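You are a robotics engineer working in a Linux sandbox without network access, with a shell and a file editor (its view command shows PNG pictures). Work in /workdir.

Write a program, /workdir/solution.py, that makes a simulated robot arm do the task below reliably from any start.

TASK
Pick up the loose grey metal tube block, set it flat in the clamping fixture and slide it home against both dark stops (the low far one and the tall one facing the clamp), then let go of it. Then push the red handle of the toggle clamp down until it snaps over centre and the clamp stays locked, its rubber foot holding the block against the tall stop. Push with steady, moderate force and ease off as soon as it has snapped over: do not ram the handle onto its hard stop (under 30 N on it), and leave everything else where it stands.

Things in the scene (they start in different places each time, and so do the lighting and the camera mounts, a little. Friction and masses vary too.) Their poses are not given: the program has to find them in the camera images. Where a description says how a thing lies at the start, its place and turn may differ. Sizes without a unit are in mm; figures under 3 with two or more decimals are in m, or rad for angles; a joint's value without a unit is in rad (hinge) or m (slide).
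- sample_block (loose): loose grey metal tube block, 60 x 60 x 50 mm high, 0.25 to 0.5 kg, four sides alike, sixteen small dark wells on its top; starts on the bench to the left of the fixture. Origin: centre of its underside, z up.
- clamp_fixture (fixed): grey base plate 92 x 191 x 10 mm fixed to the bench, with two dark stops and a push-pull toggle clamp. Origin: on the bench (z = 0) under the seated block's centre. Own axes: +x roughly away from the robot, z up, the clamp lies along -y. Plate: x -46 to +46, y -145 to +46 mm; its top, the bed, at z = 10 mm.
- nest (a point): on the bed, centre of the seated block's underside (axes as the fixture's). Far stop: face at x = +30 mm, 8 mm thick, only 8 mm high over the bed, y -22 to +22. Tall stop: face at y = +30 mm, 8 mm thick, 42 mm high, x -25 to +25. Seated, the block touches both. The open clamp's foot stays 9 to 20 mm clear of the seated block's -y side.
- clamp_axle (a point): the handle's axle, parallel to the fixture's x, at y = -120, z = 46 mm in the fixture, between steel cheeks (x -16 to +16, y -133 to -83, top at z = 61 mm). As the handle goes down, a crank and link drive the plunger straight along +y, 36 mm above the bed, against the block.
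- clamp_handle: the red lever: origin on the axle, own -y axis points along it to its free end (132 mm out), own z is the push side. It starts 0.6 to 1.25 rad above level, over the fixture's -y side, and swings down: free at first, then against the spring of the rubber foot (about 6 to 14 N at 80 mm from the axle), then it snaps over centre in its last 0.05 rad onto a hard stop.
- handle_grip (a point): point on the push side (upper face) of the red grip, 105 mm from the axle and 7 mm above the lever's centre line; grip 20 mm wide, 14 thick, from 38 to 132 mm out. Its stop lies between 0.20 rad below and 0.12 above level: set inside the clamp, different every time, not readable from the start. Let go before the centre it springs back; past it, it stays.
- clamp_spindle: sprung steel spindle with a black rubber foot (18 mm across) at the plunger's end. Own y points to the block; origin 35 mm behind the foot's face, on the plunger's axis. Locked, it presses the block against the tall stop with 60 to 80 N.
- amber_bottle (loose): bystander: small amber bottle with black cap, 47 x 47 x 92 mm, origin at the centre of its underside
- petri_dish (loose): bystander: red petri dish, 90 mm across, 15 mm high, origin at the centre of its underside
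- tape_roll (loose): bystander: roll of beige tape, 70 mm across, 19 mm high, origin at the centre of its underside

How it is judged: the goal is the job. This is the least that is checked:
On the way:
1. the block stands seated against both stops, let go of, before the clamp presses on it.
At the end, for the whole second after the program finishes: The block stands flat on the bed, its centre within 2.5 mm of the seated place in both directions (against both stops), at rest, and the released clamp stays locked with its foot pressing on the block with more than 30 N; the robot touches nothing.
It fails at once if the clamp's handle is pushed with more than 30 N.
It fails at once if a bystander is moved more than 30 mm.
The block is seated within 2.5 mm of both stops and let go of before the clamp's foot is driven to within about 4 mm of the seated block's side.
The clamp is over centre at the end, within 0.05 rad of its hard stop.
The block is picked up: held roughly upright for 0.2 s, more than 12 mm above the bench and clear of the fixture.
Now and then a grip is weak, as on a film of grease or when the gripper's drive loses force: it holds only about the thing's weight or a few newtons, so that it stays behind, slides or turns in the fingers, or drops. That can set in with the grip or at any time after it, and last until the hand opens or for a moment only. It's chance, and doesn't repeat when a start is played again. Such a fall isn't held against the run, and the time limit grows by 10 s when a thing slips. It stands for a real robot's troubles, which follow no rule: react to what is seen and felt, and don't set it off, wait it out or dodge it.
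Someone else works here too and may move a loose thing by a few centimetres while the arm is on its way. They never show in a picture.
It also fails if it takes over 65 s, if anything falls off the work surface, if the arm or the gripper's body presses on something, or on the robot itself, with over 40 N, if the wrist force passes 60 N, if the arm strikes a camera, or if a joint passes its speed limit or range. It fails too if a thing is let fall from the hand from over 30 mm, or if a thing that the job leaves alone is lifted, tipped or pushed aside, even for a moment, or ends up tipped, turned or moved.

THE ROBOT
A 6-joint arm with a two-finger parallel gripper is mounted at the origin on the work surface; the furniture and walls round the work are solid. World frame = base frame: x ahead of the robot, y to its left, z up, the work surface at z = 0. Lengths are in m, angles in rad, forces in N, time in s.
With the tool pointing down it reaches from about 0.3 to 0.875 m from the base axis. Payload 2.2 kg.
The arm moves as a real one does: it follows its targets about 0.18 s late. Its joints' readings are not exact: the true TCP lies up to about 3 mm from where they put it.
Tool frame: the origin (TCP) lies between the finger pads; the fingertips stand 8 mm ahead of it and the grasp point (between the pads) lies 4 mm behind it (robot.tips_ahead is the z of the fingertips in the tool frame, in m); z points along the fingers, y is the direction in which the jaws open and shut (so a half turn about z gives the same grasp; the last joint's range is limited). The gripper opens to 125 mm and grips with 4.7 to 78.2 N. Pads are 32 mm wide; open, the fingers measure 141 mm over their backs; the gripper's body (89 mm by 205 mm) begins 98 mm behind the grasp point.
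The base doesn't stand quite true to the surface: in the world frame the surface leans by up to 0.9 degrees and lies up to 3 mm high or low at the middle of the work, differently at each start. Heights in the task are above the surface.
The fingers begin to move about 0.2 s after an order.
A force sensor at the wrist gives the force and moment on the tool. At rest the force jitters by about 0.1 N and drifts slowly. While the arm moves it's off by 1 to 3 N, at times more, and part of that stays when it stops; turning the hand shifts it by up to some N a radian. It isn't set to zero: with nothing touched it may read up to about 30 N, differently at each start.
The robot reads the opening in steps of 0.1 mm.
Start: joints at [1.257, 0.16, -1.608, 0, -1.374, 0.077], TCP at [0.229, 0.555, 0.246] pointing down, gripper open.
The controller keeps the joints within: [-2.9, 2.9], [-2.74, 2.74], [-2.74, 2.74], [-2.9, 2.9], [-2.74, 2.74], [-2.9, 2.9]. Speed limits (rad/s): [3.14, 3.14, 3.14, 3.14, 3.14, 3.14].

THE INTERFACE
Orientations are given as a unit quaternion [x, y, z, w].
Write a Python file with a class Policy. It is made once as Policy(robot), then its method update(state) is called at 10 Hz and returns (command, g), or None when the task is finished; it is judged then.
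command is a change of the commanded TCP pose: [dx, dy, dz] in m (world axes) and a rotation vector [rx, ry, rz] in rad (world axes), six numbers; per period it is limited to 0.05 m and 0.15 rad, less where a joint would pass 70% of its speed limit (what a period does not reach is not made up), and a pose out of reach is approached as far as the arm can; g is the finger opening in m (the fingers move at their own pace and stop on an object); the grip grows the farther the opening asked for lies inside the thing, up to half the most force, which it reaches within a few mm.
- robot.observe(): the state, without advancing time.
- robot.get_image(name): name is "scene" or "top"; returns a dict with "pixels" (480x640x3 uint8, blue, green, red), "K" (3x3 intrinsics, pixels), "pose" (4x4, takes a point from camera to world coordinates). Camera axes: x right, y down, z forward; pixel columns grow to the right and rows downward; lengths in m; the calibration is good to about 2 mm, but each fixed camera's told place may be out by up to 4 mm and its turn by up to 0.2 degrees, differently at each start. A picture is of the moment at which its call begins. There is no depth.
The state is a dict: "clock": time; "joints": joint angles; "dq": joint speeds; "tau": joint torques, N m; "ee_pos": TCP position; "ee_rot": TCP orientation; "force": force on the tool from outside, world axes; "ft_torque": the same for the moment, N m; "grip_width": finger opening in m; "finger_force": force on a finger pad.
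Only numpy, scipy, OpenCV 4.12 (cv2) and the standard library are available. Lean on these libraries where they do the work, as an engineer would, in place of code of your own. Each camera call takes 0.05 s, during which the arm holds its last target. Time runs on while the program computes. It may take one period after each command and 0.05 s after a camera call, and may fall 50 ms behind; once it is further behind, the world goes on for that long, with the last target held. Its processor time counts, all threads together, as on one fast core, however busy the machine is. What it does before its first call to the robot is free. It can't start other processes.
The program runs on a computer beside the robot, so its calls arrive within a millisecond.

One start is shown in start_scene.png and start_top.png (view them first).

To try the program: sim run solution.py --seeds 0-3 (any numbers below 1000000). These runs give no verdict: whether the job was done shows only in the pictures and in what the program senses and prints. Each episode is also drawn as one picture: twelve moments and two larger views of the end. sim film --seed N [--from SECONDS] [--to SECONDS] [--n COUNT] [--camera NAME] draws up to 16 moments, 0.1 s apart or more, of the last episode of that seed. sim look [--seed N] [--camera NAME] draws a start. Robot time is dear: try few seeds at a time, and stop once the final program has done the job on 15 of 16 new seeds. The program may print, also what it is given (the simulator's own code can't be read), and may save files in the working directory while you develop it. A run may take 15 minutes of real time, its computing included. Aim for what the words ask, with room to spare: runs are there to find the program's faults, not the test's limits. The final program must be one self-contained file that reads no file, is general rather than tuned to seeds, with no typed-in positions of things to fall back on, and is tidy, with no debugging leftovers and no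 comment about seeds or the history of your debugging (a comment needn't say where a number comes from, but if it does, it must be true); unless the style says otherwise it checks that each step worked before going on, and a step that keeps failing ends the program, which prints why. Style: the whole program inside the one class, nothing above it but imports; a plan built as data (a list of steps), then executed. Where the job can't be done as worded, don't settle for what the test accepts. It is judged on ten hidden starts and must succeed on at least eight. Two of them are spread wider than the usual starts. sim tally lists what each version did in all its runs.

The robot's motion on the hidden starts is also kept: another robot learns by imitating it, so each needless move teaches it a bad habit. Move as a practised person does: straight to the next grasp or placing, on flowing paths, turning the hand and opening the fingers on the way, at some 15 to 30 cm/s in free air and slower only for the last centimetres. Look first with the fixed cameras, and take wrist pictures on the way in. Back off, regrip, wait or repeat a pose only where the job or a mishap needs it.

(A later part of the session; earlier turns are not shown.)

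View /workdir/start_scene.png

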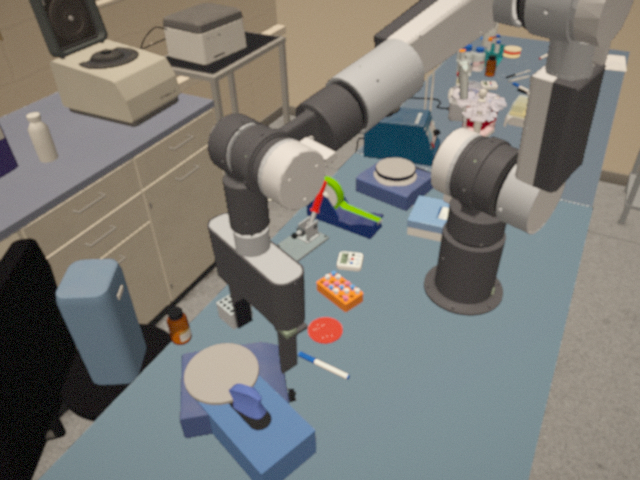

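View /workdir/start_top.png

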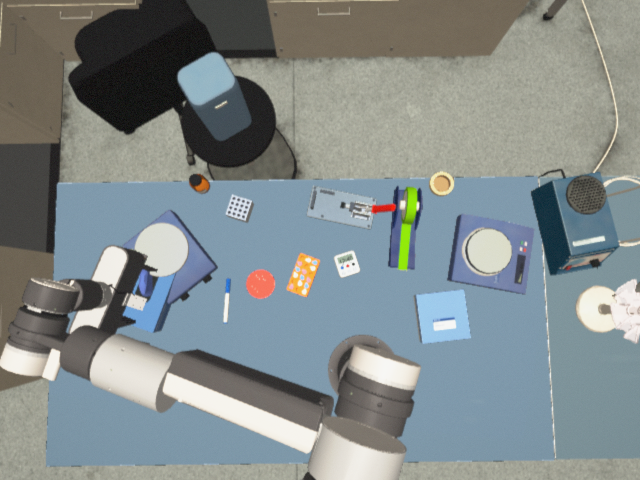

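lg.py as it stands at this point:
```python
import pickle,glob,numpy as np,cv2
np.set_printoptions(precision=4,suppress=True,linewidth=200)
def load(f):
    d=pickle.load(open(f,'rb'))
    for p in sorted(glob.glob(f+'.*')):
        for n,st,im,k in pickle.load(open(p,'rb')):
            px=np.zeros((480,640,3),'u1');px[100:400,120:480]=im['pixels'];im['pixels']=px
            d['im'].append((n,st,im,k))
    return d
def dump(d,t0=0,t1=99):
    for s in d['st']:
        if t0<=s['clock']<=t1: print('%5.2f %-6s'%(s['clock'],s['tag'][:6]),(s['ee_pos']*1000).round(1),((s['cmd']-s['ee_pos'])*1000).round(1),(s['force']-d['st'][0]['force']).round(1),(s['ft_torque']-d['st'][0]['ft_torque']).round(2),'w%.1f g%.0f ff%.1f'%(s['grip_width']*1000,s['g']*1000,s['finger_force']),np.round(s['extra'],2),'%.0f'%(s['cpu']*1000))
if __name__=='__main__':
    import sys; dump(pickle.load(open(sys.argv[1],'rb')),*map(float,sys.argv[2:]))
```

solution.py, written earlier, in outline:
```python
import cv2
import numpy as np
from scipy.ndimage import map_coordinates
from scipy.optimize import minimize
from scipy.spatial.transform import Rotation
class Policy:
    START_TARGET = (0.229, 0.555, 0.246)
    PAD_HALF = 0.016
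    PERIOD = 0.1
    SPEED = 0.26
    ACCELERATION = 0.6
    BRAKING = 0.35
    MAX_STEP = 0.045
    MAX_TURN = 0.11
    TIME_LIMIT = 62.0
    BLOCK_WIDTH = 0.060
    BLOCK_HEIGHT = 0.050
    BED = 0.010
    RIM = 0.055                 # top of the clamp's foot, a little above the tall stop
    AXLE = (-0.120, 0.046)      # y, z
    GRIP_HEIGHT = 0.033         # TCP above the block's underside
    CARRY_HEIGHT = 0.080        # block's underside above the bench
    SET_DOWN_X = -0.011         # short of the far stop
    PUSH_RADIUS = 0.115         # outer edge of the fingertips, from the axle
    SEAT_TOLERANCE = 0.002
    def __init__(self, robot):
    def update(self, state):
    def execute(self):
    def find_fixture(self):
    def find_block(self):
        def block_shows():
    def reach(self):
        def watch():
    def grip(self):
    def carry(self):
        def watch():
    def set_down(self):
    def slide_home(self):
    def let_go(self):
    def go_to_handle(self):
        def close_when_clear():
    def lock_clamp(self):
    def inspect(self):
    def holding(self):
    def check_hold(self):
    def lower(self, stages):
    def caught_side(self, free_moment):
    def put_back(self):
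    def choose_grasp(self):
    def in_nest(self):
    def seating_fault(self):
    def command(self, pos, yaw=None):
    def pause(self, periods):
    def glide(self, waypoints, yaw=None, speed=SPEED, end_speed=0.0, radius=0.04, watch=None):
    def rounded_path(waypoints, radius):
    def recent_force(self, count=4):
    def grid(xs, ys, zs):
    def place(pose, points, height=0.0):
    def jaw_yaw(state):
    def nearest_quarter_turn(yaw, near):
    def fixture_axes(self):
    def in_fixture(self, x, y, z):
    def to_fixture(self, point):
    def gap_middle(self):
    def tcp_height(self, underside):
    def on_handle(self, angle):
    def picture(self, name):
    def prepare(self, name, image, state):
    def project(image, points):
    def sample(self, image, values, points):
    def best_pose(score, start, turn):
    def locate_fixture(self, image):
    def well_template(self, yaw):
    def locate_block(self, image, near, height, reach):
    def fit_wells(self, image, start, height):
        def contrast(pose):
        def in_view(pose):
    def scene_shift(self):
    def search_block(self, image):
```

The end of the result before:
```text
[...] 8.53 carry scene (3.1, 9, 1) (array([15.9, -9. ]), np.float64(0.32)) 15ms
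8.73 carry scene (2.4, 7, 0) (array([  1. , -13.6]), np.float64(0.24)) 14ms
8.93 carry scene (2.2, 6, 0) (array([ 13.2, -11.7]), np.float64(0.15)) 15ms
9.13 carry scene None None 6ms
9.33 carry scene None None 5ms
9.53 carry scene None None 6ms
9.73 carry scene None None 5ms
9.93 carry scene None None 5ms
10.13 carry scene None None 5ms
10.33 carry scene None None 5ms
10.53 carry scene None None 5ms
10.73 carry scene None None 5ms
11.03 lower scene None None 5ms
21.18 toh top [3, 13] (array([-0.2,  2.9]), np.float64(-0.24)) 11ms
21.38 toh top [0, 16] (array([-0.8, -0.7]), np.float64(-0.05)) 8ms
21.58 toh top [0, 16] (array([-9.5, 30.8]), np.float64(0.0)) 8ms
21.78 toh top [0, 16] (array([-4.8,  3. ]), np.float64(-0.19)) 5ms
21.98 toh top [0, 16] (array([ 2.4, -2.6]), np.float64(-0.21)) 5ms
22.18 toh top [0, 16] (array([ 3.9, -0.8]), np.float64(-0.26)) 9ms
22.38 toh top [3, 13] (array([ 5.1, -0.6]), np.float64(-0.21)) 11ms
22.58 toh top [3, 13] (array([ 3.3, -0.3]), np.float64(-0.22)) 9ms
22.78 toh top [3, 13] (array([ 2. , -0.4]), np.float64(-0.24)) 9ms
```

```bash
cd /workdir; cat > off2.py <<'E'
from lg import *; import time,sys
from solution import Policy
class R: tips_ahead=.008
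rows=[]
for f in sorted(glob.glob('data/r*.pkl'))[:2]:
    d=load(f);p=Policy(R());T=[]
    L=[x for x in d['im'] if x[0]=='scene' and d['st'][x[3]]['tag'] in('carry','lower','close','open')]
    for n,st,im,k in [L[int(i)] for i in np.linspace(0,len(L)-1,6)]:
        I=p.prepare(n,im,st);near=st['ee_pos'];h=near[2]+.01
        c=np.arange(-.06,.06,.002);x,y=np.meshgrid(near[0]+c,near[1]+c,indexing='ij')
        px=p.project(I,np.dstack([x,y,x*0+h])).astype('f4')
        v=cv2.remap(I['grey'],px,None,cv2.INTER_CUBIC);cl=cv2.remap(I['clear'],px,None,cv2.INTER_NEAREST)
        ring=cv2.circle(np.zeros((7,7),np.uint8),(3,3),3,1);a=cv2.erode(v,ring)
        s=(a-v)/(abs(a)+30)
        T.append(np.vstack([cv2.resize(np.dstack([v,v,v+60*(1-cl)]),None,fx=5,fy=5,interpolation=cv2.INTER_CUBIC),cv2.resize(np.dstack([s*1000]*3),None,fx=5,fy=5,interpolation=0)]))
    rows.append(np.hstack(T))
cv2.imwrite('S.png',np.vstack(rows).clip(0,255).astype('u1'))
E
python3 off2.py
```

View /workdir/S.png

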